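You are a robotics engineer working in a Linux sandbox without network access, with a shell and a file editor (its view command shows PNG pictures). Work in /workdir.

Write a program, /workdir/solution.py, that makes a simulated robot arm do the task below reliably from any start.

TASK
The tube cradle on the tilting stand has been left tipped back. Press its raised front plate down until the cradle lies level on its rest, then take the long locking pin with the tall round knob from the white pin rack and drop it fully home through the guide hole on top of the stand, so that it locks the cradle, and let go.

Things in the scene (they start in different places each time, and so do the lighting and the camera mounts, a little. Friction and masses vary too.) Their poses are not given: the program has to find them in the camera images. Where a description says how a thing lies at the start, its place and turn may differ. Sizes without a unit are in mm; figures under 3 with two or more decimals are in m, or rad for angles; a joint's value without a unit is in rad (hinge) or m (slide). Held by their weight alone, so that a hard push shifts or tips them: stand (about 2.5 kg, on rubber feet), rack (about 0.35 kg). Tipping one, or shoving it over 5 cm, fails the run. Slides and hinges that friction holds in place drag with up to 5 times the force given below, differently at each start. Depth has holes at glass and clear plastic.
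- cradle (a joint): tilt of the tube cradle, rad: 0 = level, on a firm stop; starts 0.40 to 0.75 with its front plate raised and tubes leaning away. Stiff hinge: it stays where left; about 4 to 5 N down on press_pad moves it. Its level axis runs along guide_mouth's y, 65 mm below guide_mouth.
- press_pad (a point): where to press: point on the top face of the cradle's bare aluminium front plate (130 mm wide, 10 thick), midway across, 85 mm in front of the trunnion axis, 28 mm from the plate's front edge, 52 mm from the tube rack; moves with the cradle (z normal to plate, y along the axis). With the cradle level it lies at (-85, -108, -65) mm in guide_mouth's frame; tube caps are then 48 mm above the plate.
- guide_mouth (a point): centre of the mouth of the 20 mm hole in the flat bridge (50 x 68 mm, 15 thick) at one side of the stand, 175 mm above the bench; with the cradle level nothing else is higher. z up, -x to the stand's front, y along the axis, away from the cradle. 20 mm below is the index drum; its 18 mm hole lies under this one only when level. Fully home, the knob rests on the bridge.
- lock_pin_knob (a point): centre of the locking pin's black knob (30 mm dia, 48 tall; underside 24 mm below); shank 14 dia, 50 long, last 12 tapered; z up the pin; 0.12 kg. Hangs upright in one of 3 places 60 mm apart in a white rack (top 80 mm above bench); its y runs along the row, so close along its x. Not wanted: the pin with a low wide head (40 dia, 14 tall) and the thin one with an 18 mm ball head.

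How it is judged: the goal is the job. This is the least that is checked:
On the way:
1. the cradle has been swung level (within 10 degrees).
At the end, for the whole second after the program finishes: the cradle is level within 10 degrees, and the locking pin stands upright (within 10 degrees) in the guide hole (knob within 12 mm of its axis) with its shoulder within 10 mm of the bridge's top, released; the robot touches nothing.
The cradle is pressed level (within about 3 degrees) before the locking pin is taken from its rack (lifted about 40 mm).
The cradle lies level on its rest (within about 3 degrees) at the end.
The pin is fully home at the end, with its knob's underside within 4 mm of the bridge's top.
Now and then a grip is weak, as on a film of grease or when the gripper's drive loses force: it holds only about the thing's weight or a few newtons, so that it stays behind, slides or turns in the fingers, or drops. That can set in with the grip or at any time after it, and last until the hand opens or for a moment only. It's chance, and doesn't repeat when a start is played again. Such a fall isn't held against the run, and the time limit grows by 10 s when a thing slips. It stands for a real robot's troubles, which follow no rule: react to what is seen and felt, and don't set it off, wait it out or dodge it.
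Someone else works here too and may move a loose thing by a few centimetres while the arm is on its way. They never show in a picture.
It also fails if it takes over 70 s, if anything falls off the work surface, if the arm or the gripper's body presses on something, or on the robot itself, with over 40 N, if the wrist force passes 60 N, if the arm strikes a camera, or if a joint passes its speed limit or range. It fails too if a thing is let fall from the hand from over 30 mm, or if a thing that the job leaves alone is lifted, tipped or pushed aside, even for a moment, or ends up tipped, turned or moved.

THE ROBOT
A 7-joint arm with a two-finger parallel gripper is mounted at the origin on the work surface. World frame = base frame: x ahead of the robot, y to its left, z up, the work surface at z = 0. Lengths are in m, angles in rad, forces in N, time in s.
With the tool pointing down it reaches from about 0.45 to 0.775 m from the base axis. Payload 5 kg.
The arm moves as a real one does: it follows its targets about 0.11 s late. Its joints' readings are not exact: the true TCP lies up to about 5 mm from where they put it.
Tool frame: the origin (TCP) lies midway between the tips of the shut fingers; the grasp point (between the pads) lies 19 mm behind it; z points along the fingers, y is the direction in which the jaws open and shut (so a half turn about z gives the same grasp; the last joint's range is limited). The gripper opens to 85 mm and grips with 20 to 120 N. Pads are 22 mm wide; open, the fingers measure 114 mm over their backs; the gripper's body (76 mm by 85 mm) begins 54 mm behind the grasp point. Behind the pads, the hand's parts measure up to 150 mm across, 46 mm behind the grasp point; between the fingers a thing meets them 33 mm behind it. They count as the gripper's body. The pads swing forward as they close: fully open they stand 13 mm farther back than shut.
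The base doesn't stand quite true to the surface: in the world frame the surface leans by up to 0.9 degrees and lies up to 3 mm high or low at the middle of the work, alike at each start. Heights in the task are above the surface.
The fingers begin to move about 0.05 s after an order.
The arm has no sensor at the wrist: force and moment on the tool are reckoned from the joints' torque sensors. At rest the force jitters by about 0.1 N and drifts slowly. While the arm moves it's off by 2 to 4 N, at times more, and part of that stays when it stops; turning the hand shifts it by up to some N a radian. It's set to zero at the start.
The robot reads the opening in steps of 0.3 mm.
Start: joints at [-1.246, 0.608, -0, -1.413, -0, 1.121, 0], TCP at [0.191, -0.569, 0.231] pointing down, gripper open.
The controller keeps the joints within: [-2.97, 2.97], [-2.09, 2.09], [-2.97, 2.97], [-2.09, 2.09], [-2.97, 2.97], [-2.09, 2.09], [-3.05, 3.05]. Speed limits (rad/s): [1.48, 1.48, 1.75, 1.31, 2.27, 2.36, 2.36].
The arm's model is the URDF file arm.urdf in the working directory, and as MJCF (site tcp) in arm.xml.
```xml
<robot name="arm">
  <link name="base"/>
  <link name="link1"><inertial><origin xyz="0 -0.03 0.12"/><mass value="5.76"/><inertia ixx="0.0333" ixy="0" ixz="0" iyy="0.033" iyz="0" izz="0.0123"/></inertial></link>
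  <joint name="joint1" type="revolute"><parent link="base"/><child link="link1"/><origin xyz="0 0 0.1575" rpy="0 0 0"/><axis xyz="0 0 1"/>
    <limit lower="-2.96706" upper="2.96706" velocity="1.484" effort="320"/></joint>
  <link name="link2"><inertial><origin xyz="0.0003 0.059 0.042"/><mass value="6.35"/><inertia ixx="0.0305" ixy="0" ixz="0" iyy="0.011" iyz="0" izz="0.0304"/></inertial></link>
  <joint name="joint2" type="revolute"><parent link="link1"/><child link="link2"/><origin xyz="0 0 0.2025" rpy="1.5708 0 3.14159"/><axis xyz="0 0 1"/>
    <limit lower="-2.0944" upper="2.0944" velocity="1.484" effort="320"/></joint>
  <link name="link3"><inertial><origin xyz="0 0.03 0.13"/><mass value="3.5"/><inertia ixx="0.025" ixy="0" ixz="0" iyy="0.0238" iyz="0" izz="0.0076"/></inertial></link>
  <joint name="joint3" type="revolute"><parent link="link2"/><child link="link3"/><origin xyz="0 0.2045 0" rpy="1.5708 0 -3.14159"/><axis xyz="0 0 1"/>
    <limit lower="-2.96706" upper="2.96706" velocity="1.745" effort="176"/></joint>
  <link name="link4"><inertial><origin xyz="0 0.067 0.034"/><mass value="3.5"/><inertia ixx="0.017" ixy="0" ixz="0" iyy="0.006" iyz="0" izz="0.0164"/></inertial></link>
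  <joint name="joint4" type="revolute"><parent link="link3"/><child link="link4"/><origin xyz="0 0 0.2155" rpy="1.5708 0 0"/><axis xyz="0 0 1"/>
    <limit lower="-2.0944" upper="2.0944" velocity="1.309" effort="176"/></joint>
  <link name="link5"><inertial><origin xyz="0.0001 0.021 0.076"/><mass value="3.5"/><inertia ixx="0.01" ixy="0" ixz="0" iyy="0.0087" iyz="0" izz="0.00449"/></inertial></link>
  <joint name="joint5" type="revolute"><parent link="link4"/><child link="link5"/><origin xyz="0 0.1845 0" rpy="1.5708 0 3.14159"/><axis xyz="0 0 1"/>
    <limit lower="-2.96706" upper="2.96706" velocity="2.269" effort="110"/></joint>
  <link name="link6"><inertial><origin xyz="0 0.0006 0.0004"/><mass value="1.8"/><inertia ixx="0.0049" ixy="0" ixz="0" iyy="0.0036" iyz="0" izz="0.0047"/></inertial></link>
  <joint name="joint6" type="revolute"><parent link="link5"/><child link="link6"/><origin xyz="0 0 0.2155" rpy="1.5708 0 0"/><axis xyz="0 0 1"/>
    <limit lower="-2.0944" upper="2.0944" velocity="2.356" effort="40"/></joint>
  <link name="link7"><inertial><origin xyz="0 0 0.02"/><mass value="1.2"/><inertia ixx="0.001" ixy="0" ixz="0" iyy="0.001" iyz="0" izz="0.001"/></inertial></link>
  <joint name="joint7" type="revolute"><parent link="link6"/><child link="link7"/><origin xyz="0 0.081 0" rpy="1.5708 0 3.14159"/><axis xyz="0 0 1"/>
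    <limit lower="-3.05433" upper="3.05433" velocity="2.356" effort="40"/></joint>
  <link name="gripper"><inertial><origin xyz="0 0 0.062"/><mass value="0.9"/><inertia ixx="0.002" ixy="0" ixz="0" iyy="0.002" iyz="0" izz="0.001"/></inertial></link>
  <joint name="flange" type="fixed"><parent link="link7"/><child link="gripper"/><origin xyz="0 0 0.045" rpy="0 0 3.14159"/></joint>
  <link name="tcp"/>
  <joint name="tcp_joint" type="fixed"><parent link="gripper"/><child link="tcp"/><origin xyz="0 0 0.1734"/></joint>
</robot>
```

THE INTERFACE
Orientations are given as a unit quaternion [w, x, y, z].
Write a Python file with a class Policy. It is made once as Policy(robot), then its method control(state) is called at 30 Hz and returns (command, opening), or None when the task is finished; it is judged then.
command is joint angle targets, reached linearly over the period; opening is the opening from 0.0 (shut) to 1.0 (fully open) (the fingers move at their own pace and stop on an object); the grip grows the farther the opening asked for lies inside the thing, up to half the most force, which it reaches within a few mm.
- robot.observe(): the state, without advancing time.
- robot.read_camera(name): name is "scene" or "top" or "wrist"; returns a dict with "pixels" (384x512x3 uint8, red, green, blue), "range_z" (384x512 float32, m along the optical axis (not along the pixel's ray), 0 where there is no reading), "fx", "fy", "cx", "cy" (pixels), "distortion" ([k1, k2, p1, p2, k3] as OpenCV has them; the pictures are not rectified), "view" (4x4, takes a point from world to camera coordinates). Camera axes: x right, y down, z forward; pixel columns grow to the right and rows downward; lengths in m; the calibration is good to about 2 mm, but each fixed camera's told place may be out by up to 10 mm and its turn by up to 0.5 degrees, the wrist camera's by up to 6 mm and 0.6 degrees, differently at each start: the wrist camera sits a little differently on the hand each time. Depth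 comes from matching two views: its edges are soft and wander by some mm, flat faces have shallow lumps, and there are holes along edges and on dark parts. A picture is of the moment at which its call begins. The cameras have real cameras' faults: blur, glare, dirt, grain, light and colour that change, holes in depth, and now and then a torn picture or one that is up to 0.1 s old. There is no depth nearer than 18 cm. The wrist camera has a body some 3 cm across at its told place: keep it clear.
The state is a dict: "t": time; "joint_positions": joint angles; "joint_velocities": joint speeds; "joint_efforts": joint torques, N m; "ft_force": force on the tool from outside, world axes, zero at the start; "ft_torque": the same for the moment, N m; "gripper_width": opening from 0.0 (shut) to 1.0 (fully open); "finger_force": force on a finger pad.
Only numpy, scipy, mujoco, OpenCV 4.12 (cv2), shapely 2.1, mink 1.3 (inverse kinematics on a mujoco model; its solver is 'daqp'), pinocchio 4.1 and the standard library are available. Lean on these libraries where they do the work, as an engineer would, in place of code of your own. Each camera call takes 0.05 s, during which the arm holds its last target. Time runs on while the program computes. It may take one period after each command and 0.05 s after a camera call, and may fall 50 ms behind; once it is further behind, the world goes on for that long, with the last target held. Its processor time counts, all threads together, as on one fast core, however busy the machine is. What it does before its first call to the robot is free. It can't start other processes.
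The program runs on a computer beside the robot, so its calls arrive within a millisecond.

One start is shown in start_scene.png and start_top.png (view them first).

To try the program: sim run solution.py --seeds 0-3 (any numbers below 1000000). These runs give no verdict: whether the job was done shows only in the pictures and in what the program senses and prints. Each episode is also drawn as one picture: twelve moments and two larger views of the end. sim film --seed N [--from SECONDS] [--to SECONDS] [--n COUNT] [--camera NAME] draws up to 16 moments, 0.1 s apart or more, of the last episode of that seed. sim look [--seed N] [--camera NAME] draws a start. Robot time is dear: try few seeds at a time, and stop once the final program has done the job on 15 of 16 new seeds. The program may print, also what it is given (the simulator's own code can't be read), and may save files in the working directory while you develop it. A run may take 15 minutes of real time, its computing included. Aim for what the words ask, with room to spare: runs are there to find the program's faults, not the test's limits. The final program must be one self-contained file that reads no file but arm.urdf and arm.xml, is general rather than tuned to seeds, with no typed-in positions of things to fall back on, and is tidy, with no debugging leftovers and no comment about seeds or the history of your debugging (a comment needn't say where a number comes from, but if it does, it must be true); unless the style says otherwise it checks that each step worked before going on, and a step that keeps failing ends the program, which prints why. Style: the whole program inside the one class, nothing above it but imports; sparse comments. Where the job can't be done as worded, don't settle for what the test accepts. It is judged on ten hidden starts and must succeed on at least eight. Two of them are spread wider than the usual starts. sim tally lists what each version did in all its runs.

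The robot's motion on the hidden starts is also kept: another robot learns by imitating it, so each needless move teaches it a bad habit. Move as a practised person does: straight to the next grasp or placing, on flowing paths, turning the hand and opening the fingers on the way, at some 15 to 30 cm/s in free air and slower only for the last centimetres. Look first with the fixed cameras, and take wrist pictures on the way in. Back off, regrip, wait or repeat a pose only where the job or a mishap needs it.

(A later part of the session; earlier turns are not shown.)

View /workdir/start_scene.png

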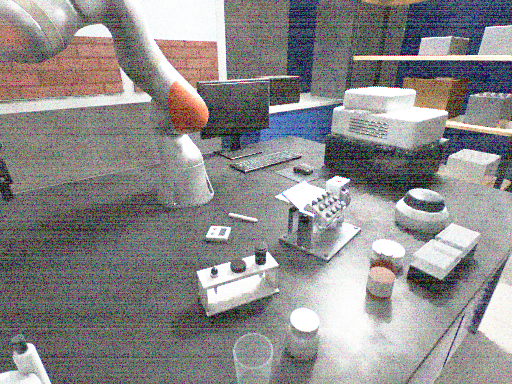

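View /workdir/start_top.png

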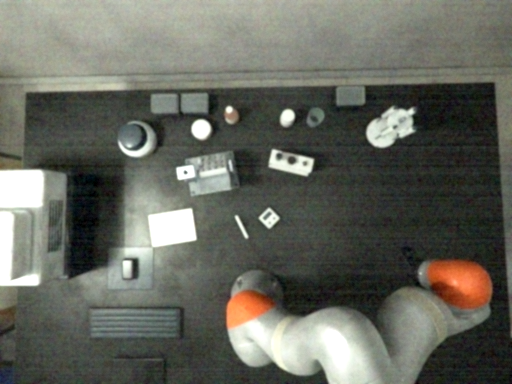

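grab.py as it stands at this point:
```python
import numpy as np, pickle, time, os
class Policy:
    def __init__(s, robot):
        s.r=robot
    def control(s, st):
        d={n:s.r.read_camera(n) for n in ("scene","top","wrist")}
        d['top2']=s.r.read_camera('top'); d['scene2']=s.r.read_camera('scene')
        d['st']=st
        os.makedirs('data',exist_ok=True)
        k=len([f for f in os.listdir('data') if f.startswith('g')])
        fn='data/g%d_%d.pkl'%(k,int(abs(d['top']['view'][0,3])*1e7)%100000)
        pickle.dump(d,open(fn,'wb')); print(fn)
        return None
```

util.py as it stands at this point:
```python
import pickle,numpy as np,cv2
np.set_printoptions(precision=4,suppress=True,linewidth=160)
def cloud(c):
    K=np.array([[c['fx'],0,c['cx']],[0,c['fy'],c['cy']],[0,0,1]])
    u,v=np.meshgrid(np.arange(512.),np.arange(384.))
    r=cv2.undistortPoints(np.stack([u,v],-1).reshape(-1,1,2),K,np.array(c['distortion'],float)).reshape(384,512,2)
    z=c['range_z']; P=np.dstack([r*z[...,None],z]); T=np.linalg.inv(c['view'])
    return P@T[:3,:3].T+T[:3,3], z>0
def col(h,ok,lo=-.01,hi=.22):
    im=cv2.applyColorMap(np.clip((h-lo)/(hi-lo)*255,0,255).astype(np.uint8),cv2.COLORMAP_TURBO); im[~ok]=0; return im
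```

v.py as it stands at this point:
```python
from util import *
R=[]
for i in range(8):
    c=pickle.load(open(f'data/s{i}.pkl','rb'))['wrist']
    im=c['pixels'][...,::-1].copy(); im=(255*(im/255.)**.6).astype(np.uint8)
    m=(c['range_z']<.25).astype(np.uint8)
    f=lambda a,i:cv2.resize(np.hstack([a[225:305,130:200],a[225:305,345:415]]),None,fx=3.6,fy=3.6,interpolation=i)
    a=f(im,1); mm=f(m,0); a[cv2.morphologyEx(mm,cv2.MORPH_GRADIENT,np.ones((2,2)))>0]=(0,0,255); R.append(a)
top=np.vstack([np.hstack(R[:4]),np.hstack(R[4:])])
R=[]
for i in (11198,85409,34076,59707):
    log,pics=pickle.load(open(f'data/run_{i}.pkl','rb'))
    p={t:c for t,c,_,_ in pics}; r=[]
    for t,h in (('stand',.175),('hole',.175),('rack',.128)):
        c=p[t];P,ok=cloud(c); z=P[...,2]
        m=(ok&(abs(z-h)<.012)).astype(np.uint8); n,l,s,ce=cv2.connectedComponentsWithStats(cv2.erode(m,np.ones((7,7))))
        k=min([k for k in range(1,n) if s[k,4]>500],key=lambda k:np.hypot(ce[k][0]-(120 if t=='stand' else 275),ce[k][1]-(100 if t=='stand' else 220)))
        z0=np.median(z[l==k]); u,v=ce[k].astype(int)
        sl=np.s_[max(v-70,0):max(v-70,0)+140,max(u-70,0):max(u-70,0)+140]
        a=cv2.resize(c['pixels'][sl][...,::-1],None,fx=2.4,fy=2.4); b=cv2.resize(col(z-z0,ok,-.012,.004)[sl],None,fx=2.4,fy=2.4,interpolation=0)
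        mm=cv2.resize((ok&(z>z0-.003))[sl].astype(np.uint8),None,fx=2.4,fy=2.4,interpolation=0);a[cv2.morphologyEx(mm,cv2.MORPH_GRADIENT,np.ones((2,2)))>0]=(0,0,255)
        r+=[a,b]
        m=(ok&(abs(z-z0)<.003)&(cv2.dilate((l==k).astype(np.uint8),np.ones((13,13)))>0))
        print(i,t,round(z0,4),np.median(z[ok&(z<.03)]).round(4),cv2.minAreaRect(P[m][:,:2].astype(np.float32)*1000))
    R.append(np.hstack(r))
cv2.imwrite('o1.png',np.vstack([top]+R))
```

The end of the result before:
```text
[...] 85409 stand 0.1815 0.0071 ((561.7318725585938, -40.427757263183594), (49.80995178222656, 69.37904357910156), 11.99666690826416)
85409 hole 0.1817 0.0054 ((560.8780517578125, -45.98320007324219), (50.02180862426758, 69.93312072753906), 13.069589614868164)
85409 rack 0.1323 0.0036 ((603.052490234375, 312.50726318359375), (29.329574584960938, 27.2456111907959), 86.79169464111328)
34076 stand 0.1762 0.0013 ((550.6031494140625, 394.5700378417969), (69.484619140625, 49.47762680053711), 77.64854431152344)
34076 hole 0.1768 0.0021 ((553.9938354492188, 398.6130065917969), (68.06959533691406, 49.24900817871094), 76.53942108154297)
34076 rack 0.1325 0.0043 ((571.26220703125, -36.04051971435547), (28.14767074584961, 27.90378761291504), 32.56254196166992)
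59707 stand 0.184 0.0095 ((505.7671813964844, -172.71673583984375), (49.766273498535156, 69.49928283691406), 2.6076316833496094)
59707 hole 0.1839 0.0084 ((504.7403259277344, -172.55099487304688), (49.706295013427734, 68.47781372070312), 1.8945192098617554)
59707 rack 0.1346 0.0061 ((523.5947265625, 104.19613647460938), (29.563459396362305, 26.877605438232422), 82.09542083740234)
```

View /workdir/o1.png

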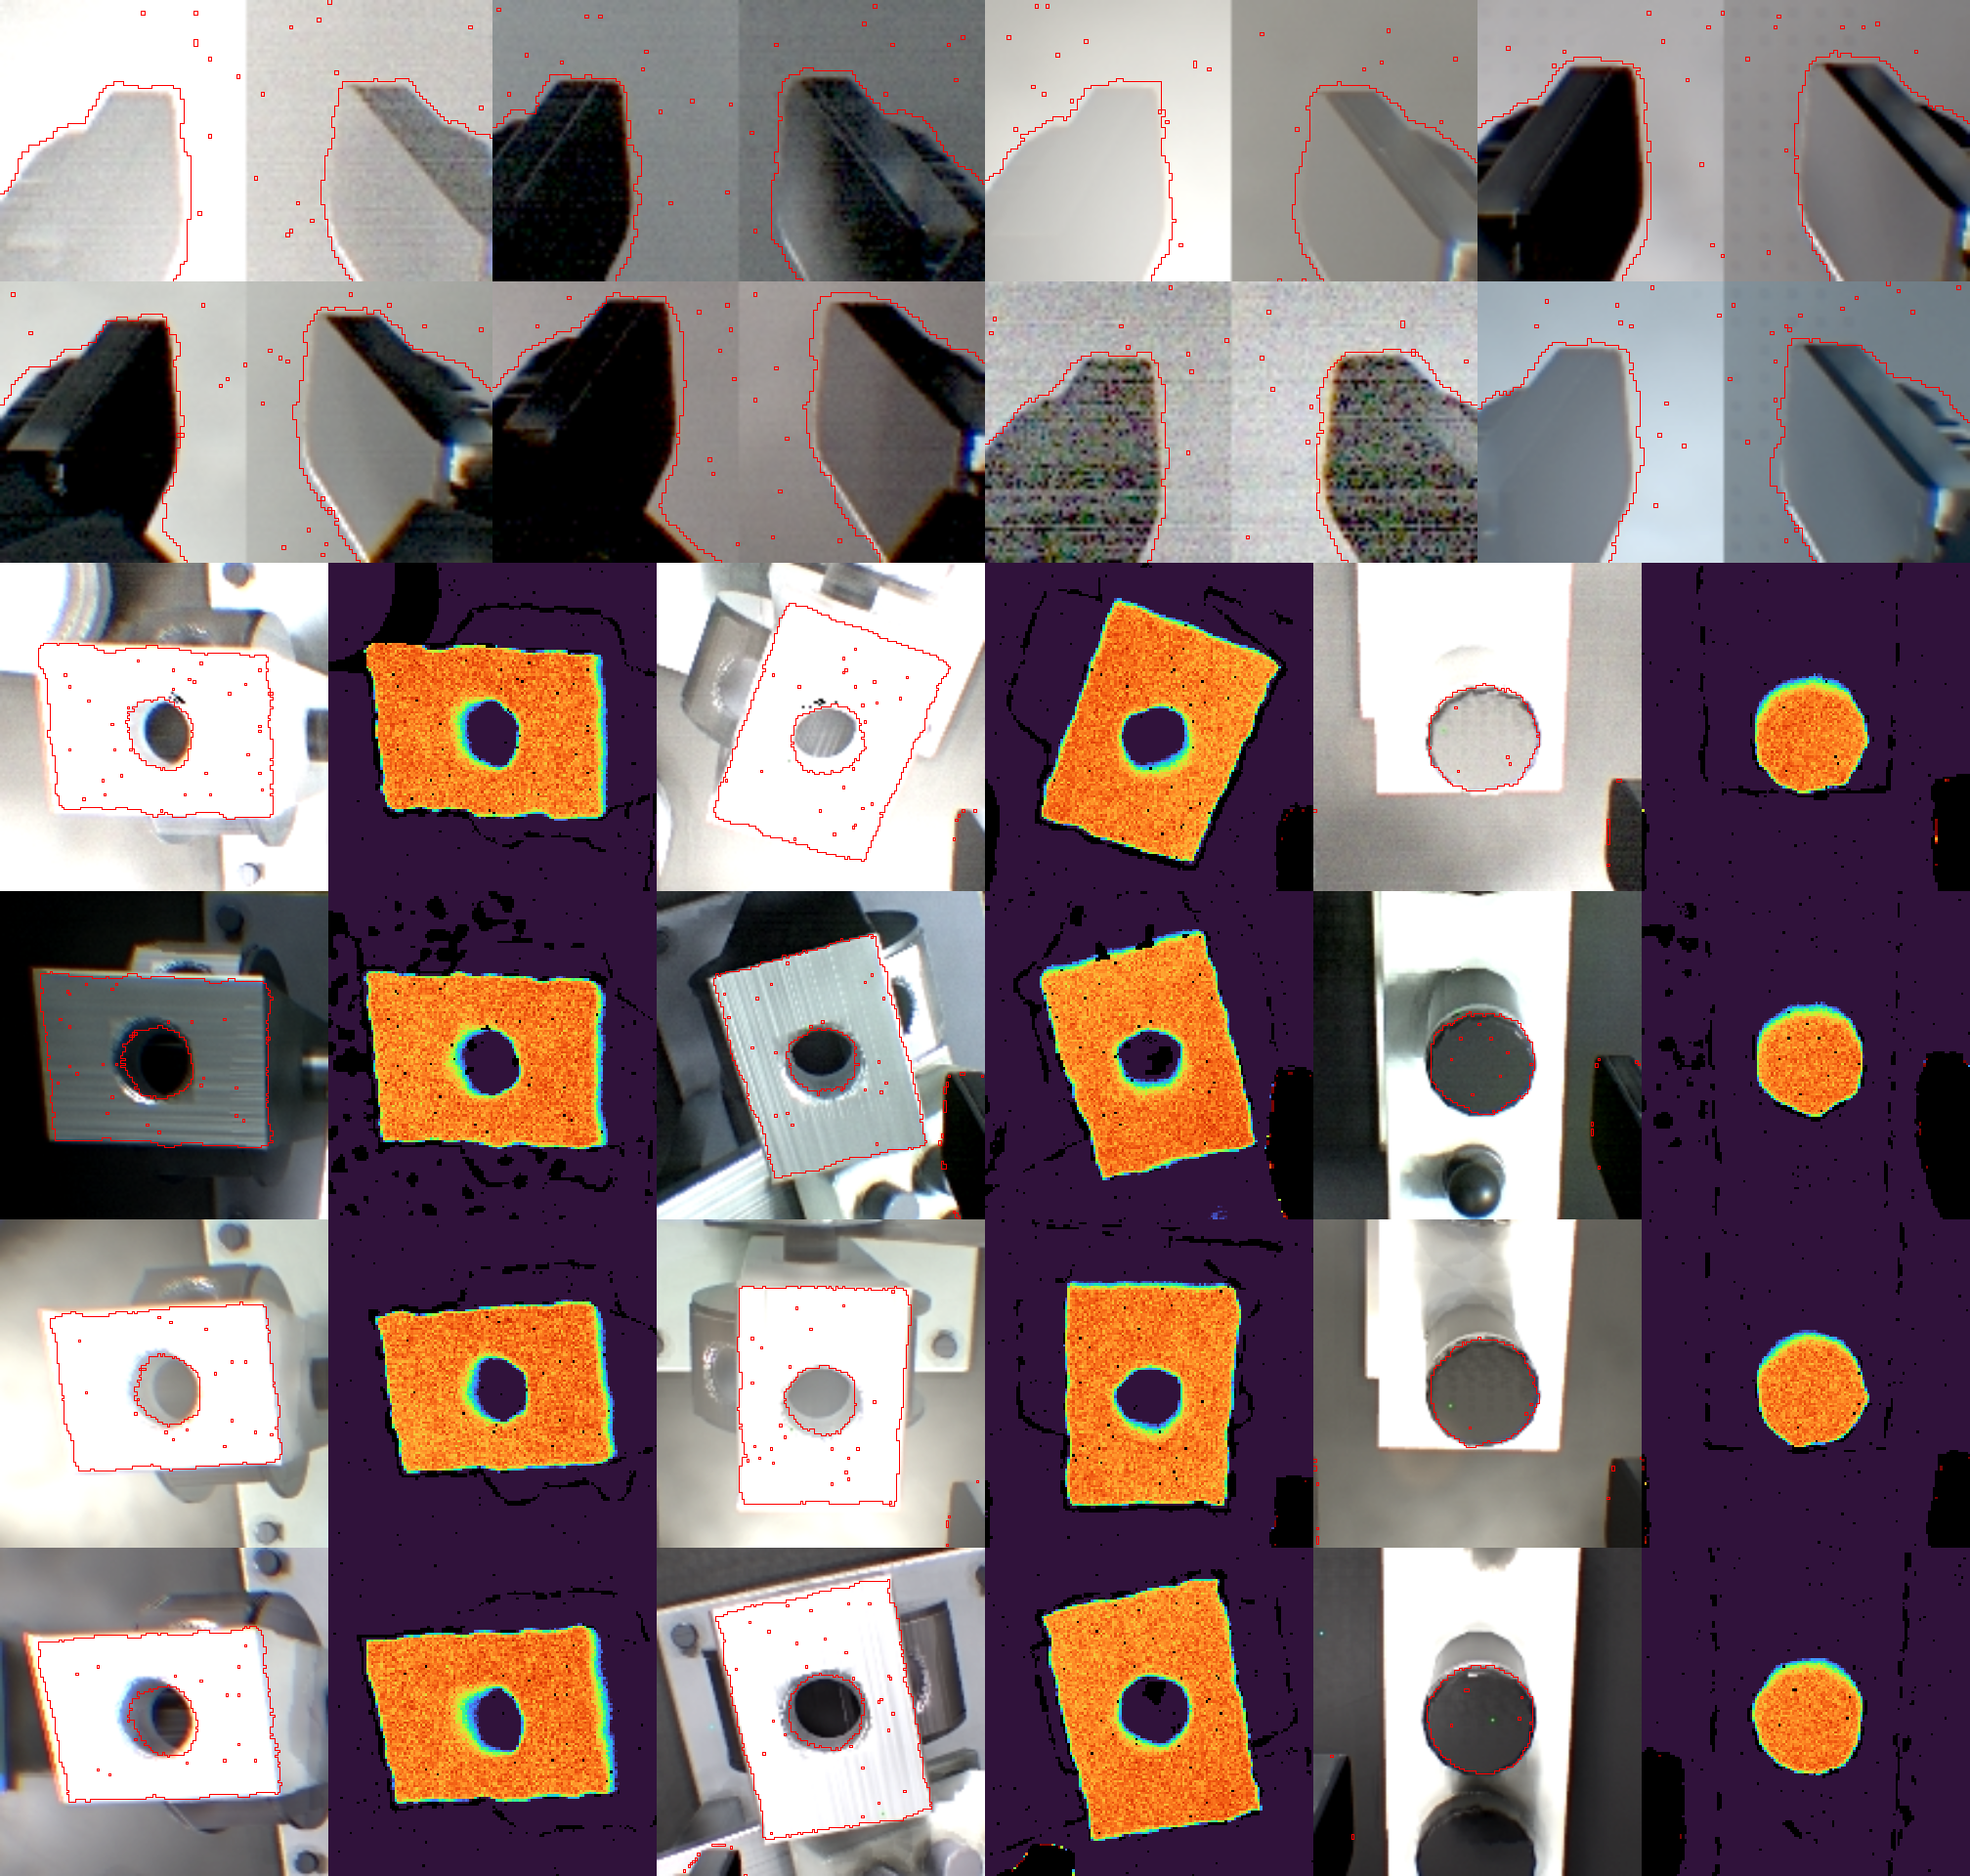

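```bash
cd /workdir; cat > solution.py <<'E'
import cv2
import mink
import mujoco
import numpy as np
from scipy.optimize import least_squares
from scipy.spatial.transform import Rotation


class Policy:
    """Presses the cradle level, then locks it with the tall pin.

    The job is one generator that yields once per control period. The hand's pose is
    (azimuth, radius, height, yaw, pitch): a sum of smooth strokes that overlap in time.
    """

    DT = 1 / 30
    SPEED, TURN_SPEED, RAMP = 0.28, 1.2, 0.55
    CELL = 0.005
    BRIDGE_TOP, AXIS_DROP, PAD_Y, PAD_RADIUS = 0.175, 0.065, -0.108, 0.085
    RACK_TOP, KNOB_LENGTH, KNOB_RADIUS, SHANK_LENGTH = 0.080, 0.048, 0.015, 0.050
    HALF_FINGER, GRIP_DEPTH, READY = 0.011, 0.038, 0.7

    class Failure(Exception):
        pass

    def __init__(self, robot):
        self.robot = robot
        model = mujoco.MjModel.from_xml_path("arm.xml")
        self.ik, self.fk = mink.Configuration(model), mink.Configuration(model)
        self.reach = mink.FrameTask("tcp", "site", 1.0, 0.5)
        self.elbow = mink.PostureTask(model, [0, 0, 0.02, 0, 0, 0, 0])
        self.elbow.set_target(np.zeros(7))
        self.limits = [mink.ConfigurationLimit(model, min_distance_from_limits=0.03)]
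        self.templates = self.make_templates()
        self.rays, self.strokes = {}, []
        self.mount_error = np.zeros(3)
        self.clock, self.opening, self.sink_speed = 0.0, 1.0, 0.0
        self.job = self.run()

    def control(self, state):
        self.state = state
        try:
            next(self.job)
        except StopIteration:
            return None
        except self.Failure as failure:
            print("Stopped:", failure)
            return None
        self.clock += self.DT
        pose = self.pose()
        turn = mink.SO3.from_matrix(self.hand_rotation(*pose[3:]))
        self.reach.set_target(mink.SE3.from_rotation_and_translation(turn, self.cartesian(pose)))
        for _ in range(2):
            step = mink.solve_ik(self.ik, [self.reach, self.elbow], 1.0, "daqp", 1e-6, limits=self.limits)
            self.ik.integrate_inplace(step, 1.0)
        return self.ik.q, self.opening

    # ---- The job ----

    def run(self):
        self.ik.update(self.state["joint_positions"])
        hand = self.hand()
        self.origin = np.r_[self.polar(hand[:3, 3]), np.arctan2(hand[1, 0], hand[0, 0]), 0.0]
        self.survey()
        self.calibrate_wrist()
        yield from self.level_cradle()
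        yield from self.take_pin()
        yield from self.insert_pin()

    def level_cradle(self):
        self.opening = 0.0
        self.move(xy=self.press_point(self.tilt)[:2], z=self.mouth[2] + 0.10, yaw=self.stand_yaw)
        for _ in range(3):
            yield from self.home_in(self.see_stand, lambda: self.press_point(self.tilt), self.mouth[2] + 0.055, "stand")
            yield from self.press()
            self.move(z=self.mouth[2] + 0.05)
            self.opening = self.READY
            yield from self.until(lambda: self.hand()[2, 3] > self.mouth[2] - 0.03)
            self.tilt = self.plate_tilt((yield from self.look()))
            print("tilt after", self.tilt)
            if abs(self.tilt) < 0.035:
                return
            self.opening = 0.0
        raise self.Failure("the cradle would not go level")

    def press_point(self, tilt):
        # The finger's edge creeps towards the hinge, so friction steadies the stand instead of tipping it.
        radius = self.PAD_RADIUS + 0.003 + 0.014 * tilt
        return self.on_stand([self.HALF_FINGER - radius * np.cos(tilt), self.PAD_Y,
                              radius * np.sin(tilt) - self.AXIS_DROP])

    def press(self):
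        tilts = np.linspace(0, max(self.tilt, 0.01), 20)
        arc = np.array([self.press_point(tilt) for tilt in tilts])
        level, touch = arc[0, 2], arc[-1, 2]
        self.sink_speed, last, drag = 0.0, arc[-1, :2], []
        while True:
            z, force = self.cartesian(self.pose())[2], self.state["ft_force"]
            gap = self.hand()[2, 3] - level
            if 0.006 < gap < 0.02:
                drag.append(force[2])
            limit = min(np.median(drag) + 7, 36) if drag and gap < 0.006 else 40
            if force[2] > limit or np.linalg.norm(force) > 45 or z < level - 0.008:
                print("press end", gap, z - level, force, np.median(drag))
                return
            if z > touch + 0.004:
                self.sink(touch + 0.004, 0.15, 0.05)
            else:
                self.sink(level + 0.003, 0.05, 0.012)
            here = np.array([np.interp(self.pose()[2], arc[:, 2], arc[:, k]) for k in (0, 1)])
            self.shift(np.r_[here - last, 0])
            last = here
            yield

    def take_pin(self):
        side = np.sign(np.dot(self.mouth[:2] - self.knob[:2], [-np.sin(self.rack_yaw), np.cos(self.rack_yaw)]))
        self.move(xy=self.knob[:2], yaw=self.rack_yaw + side * np.pi / 2)
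        yield from self.home_in(self.see_knob, lambda: self.knob, self.knob[2] + 0.04, "pin")
        self.move(z=self.knob[2] - self.GRIP_DEPTH, speed=0.15)
        yield from self.until(lambda: self.time_left() <= 0)
        self.opening = 0.0
        yield from self.wait(0.45)
        print("grip", self.state["gripper_width"] * 85, self.state["finger_force"], self.state["ft_force"])
        self.move(z=self.mouth[2] + 0.10)
        yield from self.until(lambda: self.hand()[2, 3] > self.knob[2] + 0.02)
        yield from self.look()

    def insert_pin(self):
        self.move(xy=self.mouth[:2])
        yield from self.wait(0.5)
        yield from self.look()
        yield from self.home_in(self.see_stand, lambda: self.mouth, self.mouth[2] + 0.08, "hole")
        home = self.mouth[2] + self.KNOB_LENGTH - self.GRIP_DEPTH
        self.sink_speed, rest = 0.0, self.state["ft_force"]
        while True:
            z, force = self.pose()[2], self.state["ft_force"] - rest
            if force[2] > 8 or z < home - 0.004:
                print("insert end", self.hand()[2, 3] - home, force)
                break
            self.sink(home + 0.002, 0.05, 0.012)
            yield
        self.opening = self.READY
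        yield from self.wait(0.3)
        self.move(z=home + 0.08)
        yield from self.until(lambda: self.time_left() <= 0)
        view = yield from self.look()
        print("end", self.fit_top(view, self.mouth + [0, 0, self.KNOB_LENGTH], 0, self.knob_outline), self.mouth)

    def home_in(self, see, aim, height, name):
        """Ends the running stroke over aim(), sinking to height and correcting from wrist pictures."""
        yield from self.until(lambda: self.time_left(0) < 0.55)
        self.move(z=height, duration=self.time_left(0) + 0.55)
        for _ in range(14):
            before = aim().copy()
            view = yield from self.look()
            found = yield from see(view)
            change = np.linalg.norm((aim() - before)[:2])
            print(name, round(self.state["t"], 2), found, np.round(aim(), 4), round(view["drift"], 3), np.round([self.stand_yaw, self.tilt], 3))
            if found and change < 0.003 and view["drift"] < 0.025:
                self.move(xy=aim()[:2], duration=0.3)
                return
            if found:
                self.move(xy=aim()[:2], duration=max(self.time_left(0), min(0.25 + 12 * change, 0.8)))
            yield from self.wait(max(0.1, min(self.time_left(0) - 0.05, 0.3)))
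        raise self.Failure(f"the wrist camera could not place the {name}")

    # ---- Motion ----

    @staticmethod
    def polar(point):
        return np.array([np.arctan2(point[1], point[0]), np.hypot(point[0], point[1]), point[2]])

    @staticmethod
    def cartesian(pose):
        return np.array([pose[1] * np.cos(pose[0]), pose[1] * np.sin(pose[0]), pose[2]])

    @staticmethod
    def hand_rotation(yaw, pitch):
        return Rotation.from_euler("ZYX", [yaw, pitch, np.pi]).as_matrix()

    def hand(self, state=None):
        self.fk.update((state or self.state)["joint_positions"])
        return self.fk.get_transform_frame_to_world("tcp", "site").as_matrix()

    def progress(self, elapsed, duration):
        """Share of a stroke done: raised-cosine speed ramps around a cruise."""
        ramp = min(self.RAMP, duration / 2)
        t = np.clip(min(elapsed, duration - elapsed), 0, None)
        done = (t - ramp / np.pi * np.sin(np.pi * t / ramp)) / 2 if t < ramp else t - ramp / 2
        done /= duration - ramp
        return done if elapsed < duration / 2 else 1 - done

    def pose(self):
        return self.origin + sum(change * self.progress(self.clock - start, duration)
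                                 for change, start, duration in self.strokes)

    def goal(self):
        return self.origin + sum(change for change, _, _ in self.strokes)

    def time_left(self, axis=slice(None)):
        return max([start + duration - self.clock for change, start, duration in self.strokes
                    if np.any(change[axis])] + [0.0])

    def move(self, xy=None, z=None, yaw=None, pitch=None, speed=SPEED, duration=None):
        """Starts a stroke that blends with those still running."""
        old = self.goal()
        place = old[:2] if xy is None else self.polar([*xy, 0])[:2]
        change = np.r_[place, [o if n is None else n for o, n in zip(old[2:], (z, yaw, pitch))]] - old
        if duration is None:
            length = np.linalg.norm(change[:3] * [old[1] + change[1] / 2, 1, 1])
            cruise = max(length / speed, np.hypot(change[3] - change[0], change[4]) / self.TURN_SPEED, 0.02)
            duration = cruise + self.RAMP if cruise > self.RAMP else 2 * np.sqrt(cruise * self.RAMP)
        self.strokes.append((change, self.clock, duration))

    def shift(self, offset):
        pose = self.pose()
        self.origin[:3] += self.polar(self.cartesian(pose) + offset) - pose[:3]

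    def sink(self, floor, speed, final_speed, acceleration=0.4):
        """One period of a descent that has slowed to final_speed by the height floor."""
        braking = np.sqrt(final_speed ** 2 + acceleration * max(self.goal()[2] - floor, 0))
        self.sink_speed = min(speed, braking, self.sink_speed + acceleration * self.DT)
        self.origin[2] -= self.sink_speed * self.DT

    def wait(self, seconds):
        for _ in range(round(seconds / self.DT)):
            yield

    def until(self, done, timeout=8.0):
        for _ in self.wait(timeout):
            if done():
                return
            yield
        raise self.Failure("the arm did not get where it was sent")

    # ---- Cameras ----

    def read(self, name):
        picture = self.robot.read_camera(name)
        if name not in self.rays:
            matrix = np.array([[picture["fx"], 0, picture["cx"]], [0, picture["fy"], picture["cy"]], [0, 0, 1]])
            rows, columns = picture["range_z"].shape
            pixels = np.dstack(np.meshgrid(np.arange(columns), np.arange(rows))).astype(np.float32)
            flat = cv2.undistortPoints(pixels.reshape(-1, 1, 2), matrix, np.array(picture["distortion"], float))
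            self.rays[name] = np.dstack([flat.reshape(rows, columns, 2), np.ones((rows, columns), np.float32)])
        depth, camera = picture["range_z"], np.linalg.inv(picture["view"])
        if name == "wrist":
            camera[:3, 3] += self.hand()[:3, :3] @ self.mount_error
        points = cv2.transform(self.rays[name] * depth[..., None], camera[:3])
        points[depth <= 0] = np.nan
        return {"points": points, "depth": depth, "camera": camera}

    def look(self):
        """A wrist picture on the move; the path runs ahead around it to make up for the held target."""
        self.clock += 0.02
        yield
        view = self.read("wrist")
        jacobian = self.fk.get_frame_jacobian("tcp", "site")[:3]
        view["hand"] = self.hand()
        view["drift"] = np.linalg.norm((view["hand"][:3, :3] @ jacobian @ self.state["joint_velocities"])[:2])
        self.clock += 0.02
        yield
        return view

    def calibrate_wrist(self):
        """Finds the camera's offset on the hand from the outline of the open fingertips."""
        found = []
        for _ in range(4):
            view = self.read("wrist")
            mount = np.linalg.inv(self.hand()) @ view["camera"]
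            blind = cv2.morphologyEx((view["depth"] <= 0).astype(np.uint8), cv2.MORPH_OPEN, np.ones((5, 5)))
            _, labels = cv2.connectedComponents(blind)
            fingers = labels == np.bincount(labels[-1], weights=blind[-1]).argmax()
            rays, seen = self.rays["wrist"], []
            for columns in (np.arange(270, 120, -1), np.arange(270, 420)):
                half = fingers[205:, columns]
                top = (half.sum(axis=1) >= 8).argmax()
                inner = int(np.median(half[top + 8:top + 28].argmax(axis=1)))
                top = int(np.median(half[:, inner + 6:inner + 14].argmax(axis=0)))
                corner = rays[205 + top + 1, columns[min(inner + 2, 149)]]
                seen.append(corner[:2])

            def misfit(error):
                corners = (np.array([[0.011, -0.0425, -0.014], [0.011, 0.0425, -0.014]]) - mount[:3, 3] - error) @ mount[:3, :3]
                return (corners[:, :2] / corners[:, 2:] - seen).ravel()

            fit = least_squares(misfit, np.zeros(3), x_scale=0.01)
            if np.abs(fit.x).max() < 0.012 and np.abs(fit.fun).max() < 0.012:
                found.append(fit.x)
            if len(found) == 2:
                self.mount_error = np.mean(found, axis=0)
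                print("mount", np.round(found, 4).tolist())
                return
        print("The fingertips were not seen clearly; using the wrist camera's told place.")

    # ---- Finding things ----

    def make_templates(self):
        """Height-map templates: per thing and yaw, a list of (height band, footprint)."""
        def box(x, y, x0, x1, y0, y1):
            return (x > x0) & (x < x1) & (y > y0) & (y < y1)

        def stand(x, y):
            body = box(x, y, -0.12, 0.07, -0.18, -0.037) | box(x, y, -0.035, 0.035, -0.22, 0.045)
            return [((0.163, 0.187), box(x, y, -0.025, 0.025, -0.034, 0.034)),
                    ((0.10, 0.21), box(x, y, -0.085, 0.045, -0.173, -0.043)),
                    ((-0.02, 0.06), box(x, y, -0.135, 0.085, -0.21, 0.06) & ~body)]

        def rack(x, y):
            return [((0.068, 0.14), box(x, y, -0.025, 0.025, -0.09, 0.09)),
                    ((-0.02, 0.05), box(x, y, -0.05, 0.05, -0.115, 0.115) & ~box(x, y, -0.032, 0.032, -0.097, 0.097))]

        templates = {}
        for name, shape, cells in (("stand", stand, 50), ("rack", rack, 26)):
            x, y = np.mgrid[-cells:cells + 1, -cells:cells + 1] * self.CELL
            templates[name] = {
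                yaw: [(band, (mask / mask.sum()).astype(np.float32)) for band, mask in
                      shape(x * np.cos(yaw) + y * np.sin(yaw), y * np.cos(yaw) - x * np.sin(yaw))]
                for yaw in np.radians(np.arange(-90, 90, 4))}
        return templates

    def above_bench(self, view, stride):
        """The picture's points with their heights above the bench, and the bench's plane."""
        points = view["points"][::stride, ::stride].reshape(-1, 3)
        points = points[(points[:, 0] > 0.25) & (points[:, 0] < 0.9) & (np.abs(points[:, 1]) < 0.65)]
        low = points[np.abs(points[:, 2]) < 0.035][::7]
        if len(low) < 50:
            return points, np.zeros(3)
        basis = np.c_[low[:, :2], np.ones(len(low))]
        plane = np.array([0, 0, np.median(low[:, 2])])
        for band in (0.01, 0.006, 0.004):
            near = np.abs(basis @ plane - low[:, 2]) < band
            plane = np.linalg.lstsq(basis[near], low[near, 2], rcond=None)[0]
        points[:, 2] -= points[:, :2] @ plane[:2] + plane[2]
        return points, plane

    def match(self, name, points, centre, span, yaw, yaw_span):
        """Best (score, xy, yaw) of a template within span of centre."""
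        choices = {a: parts for a, parts in self.templates[name].items() if abs(a - yaw) <= yaw_span}
        parts = next(iter(choices.values()))
        reach = np.round(np.divide(span, self.CELL)).astype(int)
        half = reach + len(parts[0][1]) // 2
        cells = np.round((points[:, :2] - centre) / self.CELL).astype(int) + half
        inside = np.all((cells >= 0) & (cells <= 2 * half), axis=1)
        heights = np.full(2 * half + 1, np.nan, np.float32)
        np.fmax.at(heights, tuple(cells[inside].T), points[inside, 2])
        votes = [(2.0 * ((heights > low) & (heights < high)) - np.isfinite(heights)).astype(np.float32)
                 for (low, high), _ in parts]
        best = (-np.inf, centre, yaw)
        for a, parts in choices.items():
            score = sum(cv2.matchTemplate(vote, mask, cv2.TM_CCORR) for vote, (_, mask) in zip(votes, parts))
            if score.max() > best[0]:
                cell = np.unravel_index(score.argmax(), score.shape)
                best = (score.max(), centre + (cell - reach) * self.CELL, a)
        return best

    def survey(self):
        for _ in range(4):
            points, plane = self.above_bench(self.read("top"), 1)
            area = (np.array([0.6, 0.0]), (0.25, 0.55), 0.0)
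            stand_score, mouth, self.stand_yaw = self.match("stand", points, *area, 1.1)
            rack_score, self.rack, self.rack_yaw = self.match("rack", points, *area, 1.6)
            print("survey", stand_score, rack_score, mouth, self.stand_yaw, self.rack, self.rack_yaw)
            if stand_score > 1.4 and rack_score > 0.9:
                self.mouth, self.tilt = np.r_[mouth, self.BRIDGE_TOP], 0.57
                knob = self.tall_knob(points, 3)
                self.knob = np.r_[self.rack if knob is None else knob, self.RACK_TOP + self.KNOB_LENGTH]
                return
        raise self.Failure("the stand and the rack were not both found")

    def tall_knob(self, points, least):
        along = np.array([-np.sin(self.rack_yaw), np.cos(self.rack_yaw)])
        tall = points[np.abs(points[:, 2] - self.RACK_TOP - self.KNOB_LENGTH) < 0.014, :2]
        offset = np.abs((tall - self.rack) @ np.c_[along, [along[1], -along[0]]])
        tall = tall[np.all(offset < [0.09, 0.025], axis=1)]
        return np.median(tall, axis=0) if len(tall) >= least else None

    def on_stand(self, local):
        return self.mouth + Rotation.from_euler("z", self.stand_yaw).apply(local)

    @staticmethod
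    def bridge_outline(x, y):
        return np.maximum(np.maximum(np.abs(x) - 0.025, np.abs(y) - 0.034), 0.0105 - np.hypot(x, y))

    def knob_outline(self, x, y):
        return np.hypot(x, y) - self.KNOB_RADIUS

    def fit_top(self, view, centre, yaw, outline):
        """Fits a flat top face, given by its signed distance, near a guess; returns (centre, yaw) or None."""
        def distance(xy, fit):
            x, y = (xy - fit[:2]).T
            return outline(x * np.cos(fit[2]) + y * np.sin(fit[2]), y * np.cos(fit[2]) - x * np.sin(fit[2]))

        points, eye = view["points"][::2, ::2].reshape(-1, 3), view["camera"][:3, 3]
        points = points[points[:, 2] < centre[2] + 0.02].astype(float)
        fit = np.r_[centre[:2], yaw, 0.0]
        heights = points[points[:, 2] > centre[2] - 0.015]
        heights = heights[distance(heights[:, :2], fit) < -0.003, 2]
        if len(heights) < 25:
            return None
        top = np.median(heights)
        points = points[points[:, 2] < top + 0.004]
        xy = eye[:2] + (points[:, :2] - eye[:2]) * (top - eye[2]) / (points[:, 2:] - eye[2])
        near = np.abs(xy - fit[:2]).max(axis=1) < 0.06
        xy, on_top = xy[near], points[near, 2] > top - 0.003
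        for soft in (0.004, 0.0012):
            edge = np.abs(distance(xy, fit)) < 0.004 + 2 * soft
            if edge.sum() < 60:
                return None

            def misfit(p):
                cover = 0.5 - 0.5 * np.tanh((distance(xy[edge], p) - p[3]) / soft)
                return np.r_[cover - on_top[edge], p[2] - yaw, 500 * p[3]]

            result = least_squares(misfit, fit, method="lm", x_scale=[1, 1, 30, 1], max_nfev=40, ftol=1e-4)
            fit = result.x
        if np.mean(np.abs(result.fun) > 0.7) > 0.08 or abs(fit[3]) > 0.003:
            return None
        return np.r_[fit[:2], top], fit[2]

    def see_stand(self, view):
        points, plane = self.above_bench(view, 3)
        score, xy, yaw = self.match("stand", points, self.mouth[:2], (0.07, 0.07), self.stand_yaw, 0.15)
        yield
        fit = self.fit_top(view, np.r_[xy, plane @ [*xy, 1] + self.BRIDGE_TOP], yaw, self.bridge_outline)
        if fit is None:
            return False
        self.mouth, self.stand_yaw = fit
        self.tilt = self.plate_tilt(view)
        return True

    def plate_tilt(self, view):
        points = view["points"][::3, ::3].reshape(-1, 3)
        points = points[points[:, 2] > self.mouth[2] - self.AXIS_DROP - 0.015]
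        x, y, z = ((points - self.on_stand([0, self.PAD_Y, -self.AXIS_DROP]))
                   @ Rotation.from_euler("z", self.stand_yaw).as_matrix()).T
        plate = (np.abs(y) < 0.055) & (x < -0.045) & (np.abs(np.hypot(x, z) - 0.085) < 0.02)
        return np.median(np.arctan2(z, -x)[plate]) if plate.sum() > 30 else self.tilt

    def see_knob(self, view):
        points, plane = self.above_bench(view, 3)
        score, rack, yaw = self.match("rack", points, self.rack, (0.07, 0.07), self.rack_yaw, 0.25)
        yield
        if score < 0.5:
            return False
        self.rack, self.rack_yaw = rack, yaw
        xy = self.tall_knob(points, 15)
        if xy is None:
            return False
        fit = self.fit_top(view, np.r_[xy, plane @ [*xy, 1] + self.RACK_TOP + self.KNOB_LENGTH], 0.0, self.knob_outline)
        if fit is None:
            return False
        self.knob = fit[0]
        return True
E
cat > mk.py <<'E'
# builds dbg.py = solution.py + recording
s=open('solution.py').read().replace('class Policy:','class Base:')
s+='''
import pickle
class Rec:
    def __init__(s,r): s.r=r; s.pics=[]
    def observe(s): return s.r.observe()
    def read_camera(s,n):
        c=s.r.read_camera(n); s.pics.append((n,c,s.p.state)); return c
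class Policy(Base):
    def __init__(s,r):
        s.rec=Rec(r); s.rec.p=s; s.log=[]; super().__init__(s.rec)
    def control(s,st):
        try: o=super().control(st)
        except Exception:
            import traceback; traceback.print_exc(); print(traceback.format_exc()); o=None
        if o is None:
            i=int(abs(s.rec.pics[0][1]['view'][0,3])*1e7)%100000; print('id',i)
            pickle.dump((s.log,s.rec.pics,s.mount_error),open('data/r%d.pkl'%i,'wb'))
        else: s.log.append((st,s.cartesian(s.pose()),s.hand(),s.opening))
        return o
'''
open('dbg.py','w').write(s)
E
cat > t.py <<'E'
from solution import *
import pickle,time
np.set_printoptions(precision=4,suppress=True,linewidth=160)
class R:
    def read_camera(s,n): return s.d[n]
def fin(g):
    try:
        while 1: next(g)
    except StopIteration as e: return e.value
r=R();P=Policy(r)
for i in range(8):
    r.d=pickle.load(open(f'data/s{i}.pkl','rb'));P.state=r.d['st'];P.mount_error=np.zeros(3);P.survey();P.calibrate_wrist()
for k,i in enumerate((11198,85409,34076,59707)):
    r.d=pickle.load(open(f'data/s{k}.pkl','rb'));P.state=r.d['st'];P.mount_error=np.zeros(3);P.survey();P.calibrate_wrist()
    log,pics=pickle.load(open(f'data/run_{i}.pkl','rb'))
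    for t,c,st,T in pics[4:]:
        r.d={'wrist':c};P.state=st;t0=time.time();v=P.read('wrist')
        if 'rack' in t: print(t,fin(P.see_knob(v)),P.knob,P.rack_yaw,time.time()-t0)
        else: print(t,fin(P.see_stand(v)),P.mouth,P.stand_yaw,P.tilt,time.time()-t0)
E
OMP_NUM_THREADS=1 python t.py
```

```text
survey 2.175322 1.3944969 [0.695 0.195] -0.3141592653589793 [ 0.685 -0.285] 0.10471975511965978
mount [[0.004, -0.0019, 0.0028], [0.004, -0.0019, 0.0028]]
survey 2.2190328 1.3989115 [ 0.555 -0.03 ] 0.3141592653589793 [0.6  0.33] -0.03490658503988659
mount [[0.0027, 0.0044, 0.0024], [0.0027, 0.0044, 0.0024]]
survey 2.0763578 1.5712779 [0.565 0.4  ] -0.24434609527920614 [ 0.57 -0.09] -0.24434609527920614
mount [[0.0038, -0.0005, 0.0027], [0.0038, -0.0005, 0.0027]]
survey 2.2243907 1.6269927 [ 0.52 -0.2 ] 0.03490658503988659 [0.525 0.095] -0.17453292519943295
mount [[0.0005, 0.0002, 0.0025], [0.0005, 0.0002, 0.0025]]
survey 1.9913118 1.400656 [0.67 0.21] -0.24434609527920614 [ 0.62  -0.325] -0.17453292519943295
mount [[-0.0007, 0.0006, -0.0032], [-0.0007, 0.0006, -0.0032]]
survey 2.046455 1.3683491 [ 0.64 -0.14] -0.03490658503988659 [0.695 0.21 ] -0.17453292519943295
mount [[-0.0031, -0.0016, -0.0038], [-0.0031, -0.0016, -0.0038]]
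survey 2.2273874 1.4766238 [0.555 0.285] -0.03490658503988659 [ 0.59 -0.22] -0.10471975511965978
mount [[0.0022, -0.0016, 0.003], [0.0022, -0.0016, 0.003]]
survey 2.2367437 1.4201704 [ 0.525 -0.05 ] -0.03490658503988659 [0.54  0.265] 0.17453292519943295
mount [[0.0016, 0.0012, 0.0006], [0.0016, 0.0012, 0.0006]]
survey 2.175322 1.3944969 [0.695 0.195] -0.3141592653589793 [ 0.685 -0.285] 0.10471975511965978
mount [[0.004, -0.0019, 0.0028], [0.004, -0.0019, 0.0028]]
mv3 False [0.695 0.195 0.175] -0.3141592653589793 0.57 0.027644872665405273
mv4 True [0.6892 0.1877 0.181 ] -0.24882203548090606 0.6292216763047506 0.05270528793334961
mv5 True [0.6891 0.1885 0.1807] -0.25008338202425506 0.6318317285080717 0.04472160339355469
stand True [0.6892 0.1886 0.1807] -0.25300153098836453 0.63320960676461 0.0472567081451416
standlow False [0.6892 0.1886 0.1807] -0.25300153098836453 0.63320960676461 0.023750782012939453
rackhi True [ 0.6693 -0.2283  0.1355] 0.10471975511965978 0.03130531311035156
rack True [ 0.6695 -0.2284  0.1353] 0.10471975511965978 0.0385432243347168
holehi True [0.6894 0.1874 0.18  ] -0.2410604387640891 0.6179426299587593 0.05263066291809082
hole True [0.6891 0.1872 0.1799] -0.24401591267156547 0.6203060894930923 0.05328488349914551
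survey 2.2190328 1.3989115 [ 0.555 -0.03 ] 0.3141592653589793 [0.6  0.33] -0.03490658503988659
mount [[0.0027, 0.0044, 0.0024], [0.0027, 0.0044, 0.0024]]
mv3 False [ 0.555 -0.03   0.175] 0.3141592653589793 0.57 0.024884700775146484
mv4 True [ 0.5655 -0.0453  0.1792] 0.2287127470167949 0.5714984319246867 0.044834136962890625
mv5 True [ 0.5656 -0.0447  0.1792] 0.22751092023137034 0.5716318842950705 0.04227042198181152
stand True [ 0.5657 -0.0446  0.1791] 0.21589109977086157 0.5791354787012544 0.05021214485168457
standlow False [ 0.5657 -0.0446  0.1791] 0.21589109977086157 0.5791354787012544 0.024442672729492188
rackhi True [0.6066 0.3159 0.1299] -0.03490658503988659 0.028842449188232422
rack True [0.6073 0.3163 0.1297] -0.03490658503988659 0.03934073448181152
holehi True [ 0.5652 -0.0422  0.1793] 0.23150399130320545 0.5704422978732173 0.03963899612426758
hole True [ 0.5653 -0.0419  0.1793] 0.21640457213088532 0.5786749143077734 0.046091318130493164
survey 2.0763578 1.5712779 [0.565 0.4  ] -0.24434609527920614 [ 0.57 -0.09] -0.24434609527920614
mount [[0.0038, -0.0005, 0.0027], [0.0038, -0.0005, 0.0027]]
mv3 False [0.565 0.4   0.175] -0.24434609527920614 0.57 0.022775888442993164
mv4 True [0.5546 0.3925 0.1733] -0.21067981851071924 0.7094032817731406 0.03614330291748047
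mv5 True [0.5543 0.393  0.1735] -0.22394863330840606 0.721562569480469 0.03224015235900879
stand True [0.5541 0.3929 0.1735] -0.2188166544456418 0.7181638440980402 0.03225445747375488
standlow True [0.5546 0.3929 0.1734] -0.22302043785939674 0.7209902999078642 0.03722953796386719
rackhi True [ 0.5707 -0.04    0.1296] -0.24434609527920614 0.020607471466064453
rack True [ 0.5711 -0.0404  0.1299] -0.24434609527920614 0.031065940856933594
holehi True [0.5528 0.3946 0.174 ] -0.21686387031818477 0.714092801750473 0.0332179069519043
hole True [0.5534 0.3946 0.174 ] -0.2255104354952144 0.71708413165315 0.038199424743652344
survey 2.2243907 1.6269927 [ 0.52 -0.2 ] 0.03490658503988659 [0.525 0.095] -0.17453292519943295
mount [[0.0005, 0.0002, 0.0025], [0.0005, 0.0002, 0.0025]]
mv3 True [ 0.5175 -0.1963  0.1738] 0.06648366380558952 0.5780898480074473 0.04177069664001465
mv4 True [ 0.506  -0.1745  0.1818] 0.03754965322071385 0.504417487640959 0.04828023910522461
mv5 True [ 0.5058 -0.1742  0.1816] 0.03676270849018906 0.5071798515070114 0.04703688621520996
stand True [ 0.5062 -0.1743  0.1816] 0.03816699877049369 0.5049488557903682 0.05081653594970703
standlow False [ 0.5062 -0.1743  0.1816] 0.03816699877049369 0.5049488557903682 0.029362916946411133
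rackhi True [0.5237 0.105  0.1323] -0.17453292519943295 0.03300046920776367
rack True [0.5243 0.1055 0.1321] -0.17453292519943295 0.04056119918823242
holehi True [ 0.5051 -0.1715  0.1814] 0.03610454461319994 0.5205076105747692 0.05391860008239746
hole True [ 0.5055 -0.1711  0.1814] 0.028693892963675978 0.5146112344548315 0.058077096939086914
```

```bash
cd /workdir; sed -i 's/self.mouth\[2\] + 0.055, "stand"/self.mouth[2] + 0.065, "stand"/' solution.py; python mk.py; sim run dbg.py --seeds 0-3
```

```text
seed 0: ran (19.37 s, 0.12 s of it while the program computed)
  peaks (forces smoothed over 0.04 s; joint_speed as a share of its limit): {'wrist_N': 43.1, 'joint_speed': 0.57}
  printed:
    survey 2.3015075 1.4143094 [0.695 0.19 ] -0.3141592653589793 [ 0.685 -0.28 ] 0.10471975511965978
    mount [[0.0046, -0.0015, 0.0014], [0.0039, -0.0017, 0.002]]
    stand 3.52 True [0.5976 0.0983 0.1742] 0.282 [-0.248  0.629]
    stand 3.98 True [0.5975 0.1002 0.1741] 0.012 [-0.253  0.633]
    press end -0.002648972858737525 -0.0041112615527800905 [-22.6223032    0.81337785  31.13355174] 13.526089898297332
    tilt after -0.01696767182473122
    pin 9.34 True [ 0.6684 -0.2224  0.1364] 0.173 [-0.253 -0.017]
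    pin 9.79 True [ 0.6673 -0.2229  0.1365] 0.062 [-0.253 -0.017]
    pin 10.14 True [ 0.6673 -0.2229  0.1364] 0.007 [-0.253 -0.017]
    grip 28.474004683840747 58.98614516481757 [ -4.98265567 -10.91846914   1.83892934]
    hole 14.03 True [0.687  0.1902 0.1807] 0.283 [-0.24  0.01]
    hole 14.47 True [0.6874 0.1913 0.181 ] 0.073 [-0.246  0.009]
    hole 14.82 True [0.6874 0.1916 0.181 ] 0.007 [-0.247  0.008]
    insert end -0.0028340144361698183 [-0.86994618  0.55657918  5.01156068]
    end (array([0.6866699 , 0.19141715, 0.22914214]), np.float64(1.034353919283003e-07)) [0.68739067 0.19161802 0.18101218]
    id 91332
seed 1: ran (17.66 s, 0.07 s of it while the program computed)
  peaks (forces smoothed over 0.04 s; joint_speed as a share of its limit): {'wrist_N': 44.98, 'joint_speed': 0.57}
  printed:
    survey 2.1711435 1.4143095 [ 0.555 -0.03 ] 0.3141592653589793 [0.6   0.325] -0.03490658503988659
    mount [[0.0027, 0.0039, 0.0024], [0.003, 0.0041, 0.0018]]
    stand 2.38 True [ 0.5214 -0.1657  0.1669] 0.272 [0.218 0.577]
    stand 2.83 True [ 0.521  -0.1644  0.1672] 0.01 [0.214 0.582]
    press end 0.0011471406212874846 -0.00018475371315165856 [-13.92487527   0.2338234   23.07431237] 13.892813135638672
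    tilt after 0.006574245373609797
    pin 8.06 True [0.6077 0.3114 0.1302] 0.245 [0.214 0.007]
    pin 8.51 True [0.607  0.312  0.1302] 0.037 [0.214 0.007]
    pin 8.86 True [0.6071 0.312  0.1302] 0.003 [0.214 0.007]
    grip 28.474004683840747 58.69483480229974 [-1.73916905 -1.62041228  4.31232483]
    hole 12.57 True [ 0.566  -0.0438  0.1793] 0.271 [ 0.222 -0.011]
    hole 13.03 True [ 0.5656 -0.0449  0.1797] 0.061 [ 0.225 -0.005]
    hole 13.38 True [ 0.5658 -0.0451  0.1798] 0.007 [ 0.22  -0.005]
    insert end -9.865801408240338e-05 [-5.2866931  -0.98039988 17.80904646]
    end (array([ 0.56594653, -0.04529676,  0.22777082]), np.float64(-2.853438690024509e-07)) [ 0.56579177 -0.04505946  0.1797665 ]
    id 42113
seed 2: ran (19.72 s, 0.08 s of it while the program computed)
  peaks (forces smoothed over 0.04 s; joint_speed as a share of its limit): {'wrist_N': 31.82, 'joint_speed': 0.57}; upsets: ['stand was moved 19 mm at 5.8 s']
  printed:
    survey 2.0286107 1.6238449 [0.565 0.4  ] -0.24434609527920614 [ 0.57  -0.095] -0.24434609527920614
    mount [[0.0052, -0.0007, -0.0015], [0.0051, -0.0009, -0.0007]]
    stand 4.22 True [0.4717 0.3    0.1755] 0.274 [-0.216  0.707]
    stand 4.67 True [0.4712 0.3004 0.176 ] 0.03 [-0.211  0.709]
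    stand 5.02 True [0.4711 0.3005 0.1766] 0.004 [-0.214  0.715]
    press end -0.0005490487730950705 -0.0018575042309545986 [-9.33417755  2.04065099 15.34081835] 6.702854668441591
    tilt after 0.00039466520555319175
    pin 10.12 True [ 0.5727 -0.0372  0.1338] 0.203 [-0.214  0.   ]
    pin 10.57 True [ 0.5722 -0.0377  0.1335] 0.068 [-0.214  0.   ]
    pin 10.92 True [ 0.5723 -0.0373  0.1335] 0.004 [-0.214  0.   ]
    grip 28.474004683840747 58.46867769956589 [-2.5433232   0.98221439  8.94534826]
    hole 14.87 True [0.5766 0.3861 0.1777] 0.295 [-0.22  -0.013]
    hole 15.32 True [0.5758 0.3872 0.1782] 0.066 [-0.217 -0.014]
    hole 15.67 True [0.5756 0.387  0.1781] 0.006 [-0.209 -0.014]
    insert end 0.0027107622822512556 [-4.4252656  -1.37789954 20.25940219]
    end (array([0.57531695, 0.38714613, 0.22636314]), np.float64(-2.3425142243867653e-08)) [0.57560052 0.38696469 0.17805175]
    id 29297
seed 3: ran (17.49 s, 0.11 s of it while the program computed)
  peaks (forces smoothed over 0.04 s; joint_speed as a share of its limit): {'wrist_N': 46.16, 'joint_speed': 0.57}; upsets: ['stand was moved 25 mm at 1.6 s']
  printed:
    survey 2.2060618 1.5930393 [ 0.52 -0.2 ] 0.03490658503988659 [0.525 0.1  ] -0.17453292519943295
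    mount [[0.0012, -0.0001, 0.002], [0.001, 0.0004, 0.0019]]
    stand 1.77 False [ 0.454  -0.3104  0.1618] 0.274 [0.035 0.57 ]
    stand 2.23 True [ 0.4383 -0.2842  0.1634] 0.057 [0.03  0.508]
    stand 2.67 True [ 0.4376 -0.2839  0.164 ] 0.081 [0.024 0.514]
    stand 3.02 True [ 0.4385 -0.2846  0.1633] 0.017 [0.035 0.507]
    press end -0.0013298977623083796 -0.0026565495131197076 [-17.49160382  -0.99429143  20.87414225] 13.312205827112445
    tilt after -0.0006352494359852088
    pin 8.19 True [0.5247 0.0993 0.1328] 0.192 [ 0.035 -0.001]
    pin 8.64 True [0.5231 0.0999 0.1328] 0.061 [ 0.035 -0.001]
    pin 9.03 True [0.5229 0.0995 0.1327] 0.008 [ 0.035 -0.001]
    grip 28.474004683840747 58.30334996804595 [-2.86334359 -1.35854407  7.72034862]
    hole 12.44 True [ 0.5054 -0.1738  0.1816] 0.283 [ 0.035 -0.001]
    hole 12.89 True [ 0.5052 -0.175   0.1821] 0.061 [ 0.04  -0.011]
    hole 13.24 True [ 0.5049 -0.1754  0.1822] 0.007 [ 0.043 -0.01 ]
    insert end -2.314647292500638e-06 [-5.1978937   2.8698319  19.95892327]
    end (array([ 0.50437934, -0.17526726,  0.23009436]), np.float64(-7.553012316583571e-08)) [ 0.50489645 -0.17540922  0.18221633]
    id 14408
seed 0 drawn, picture: /workdir/pics/film_16_0.png
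seed 1 drawn, picture: /workdir/pics/film_16_1.png
seed 2 drawn, picture: /workdir/pics/film_16_2.png
seed 3 drawn, picture: /workdir/pics/film_16_3.png
4 run
```

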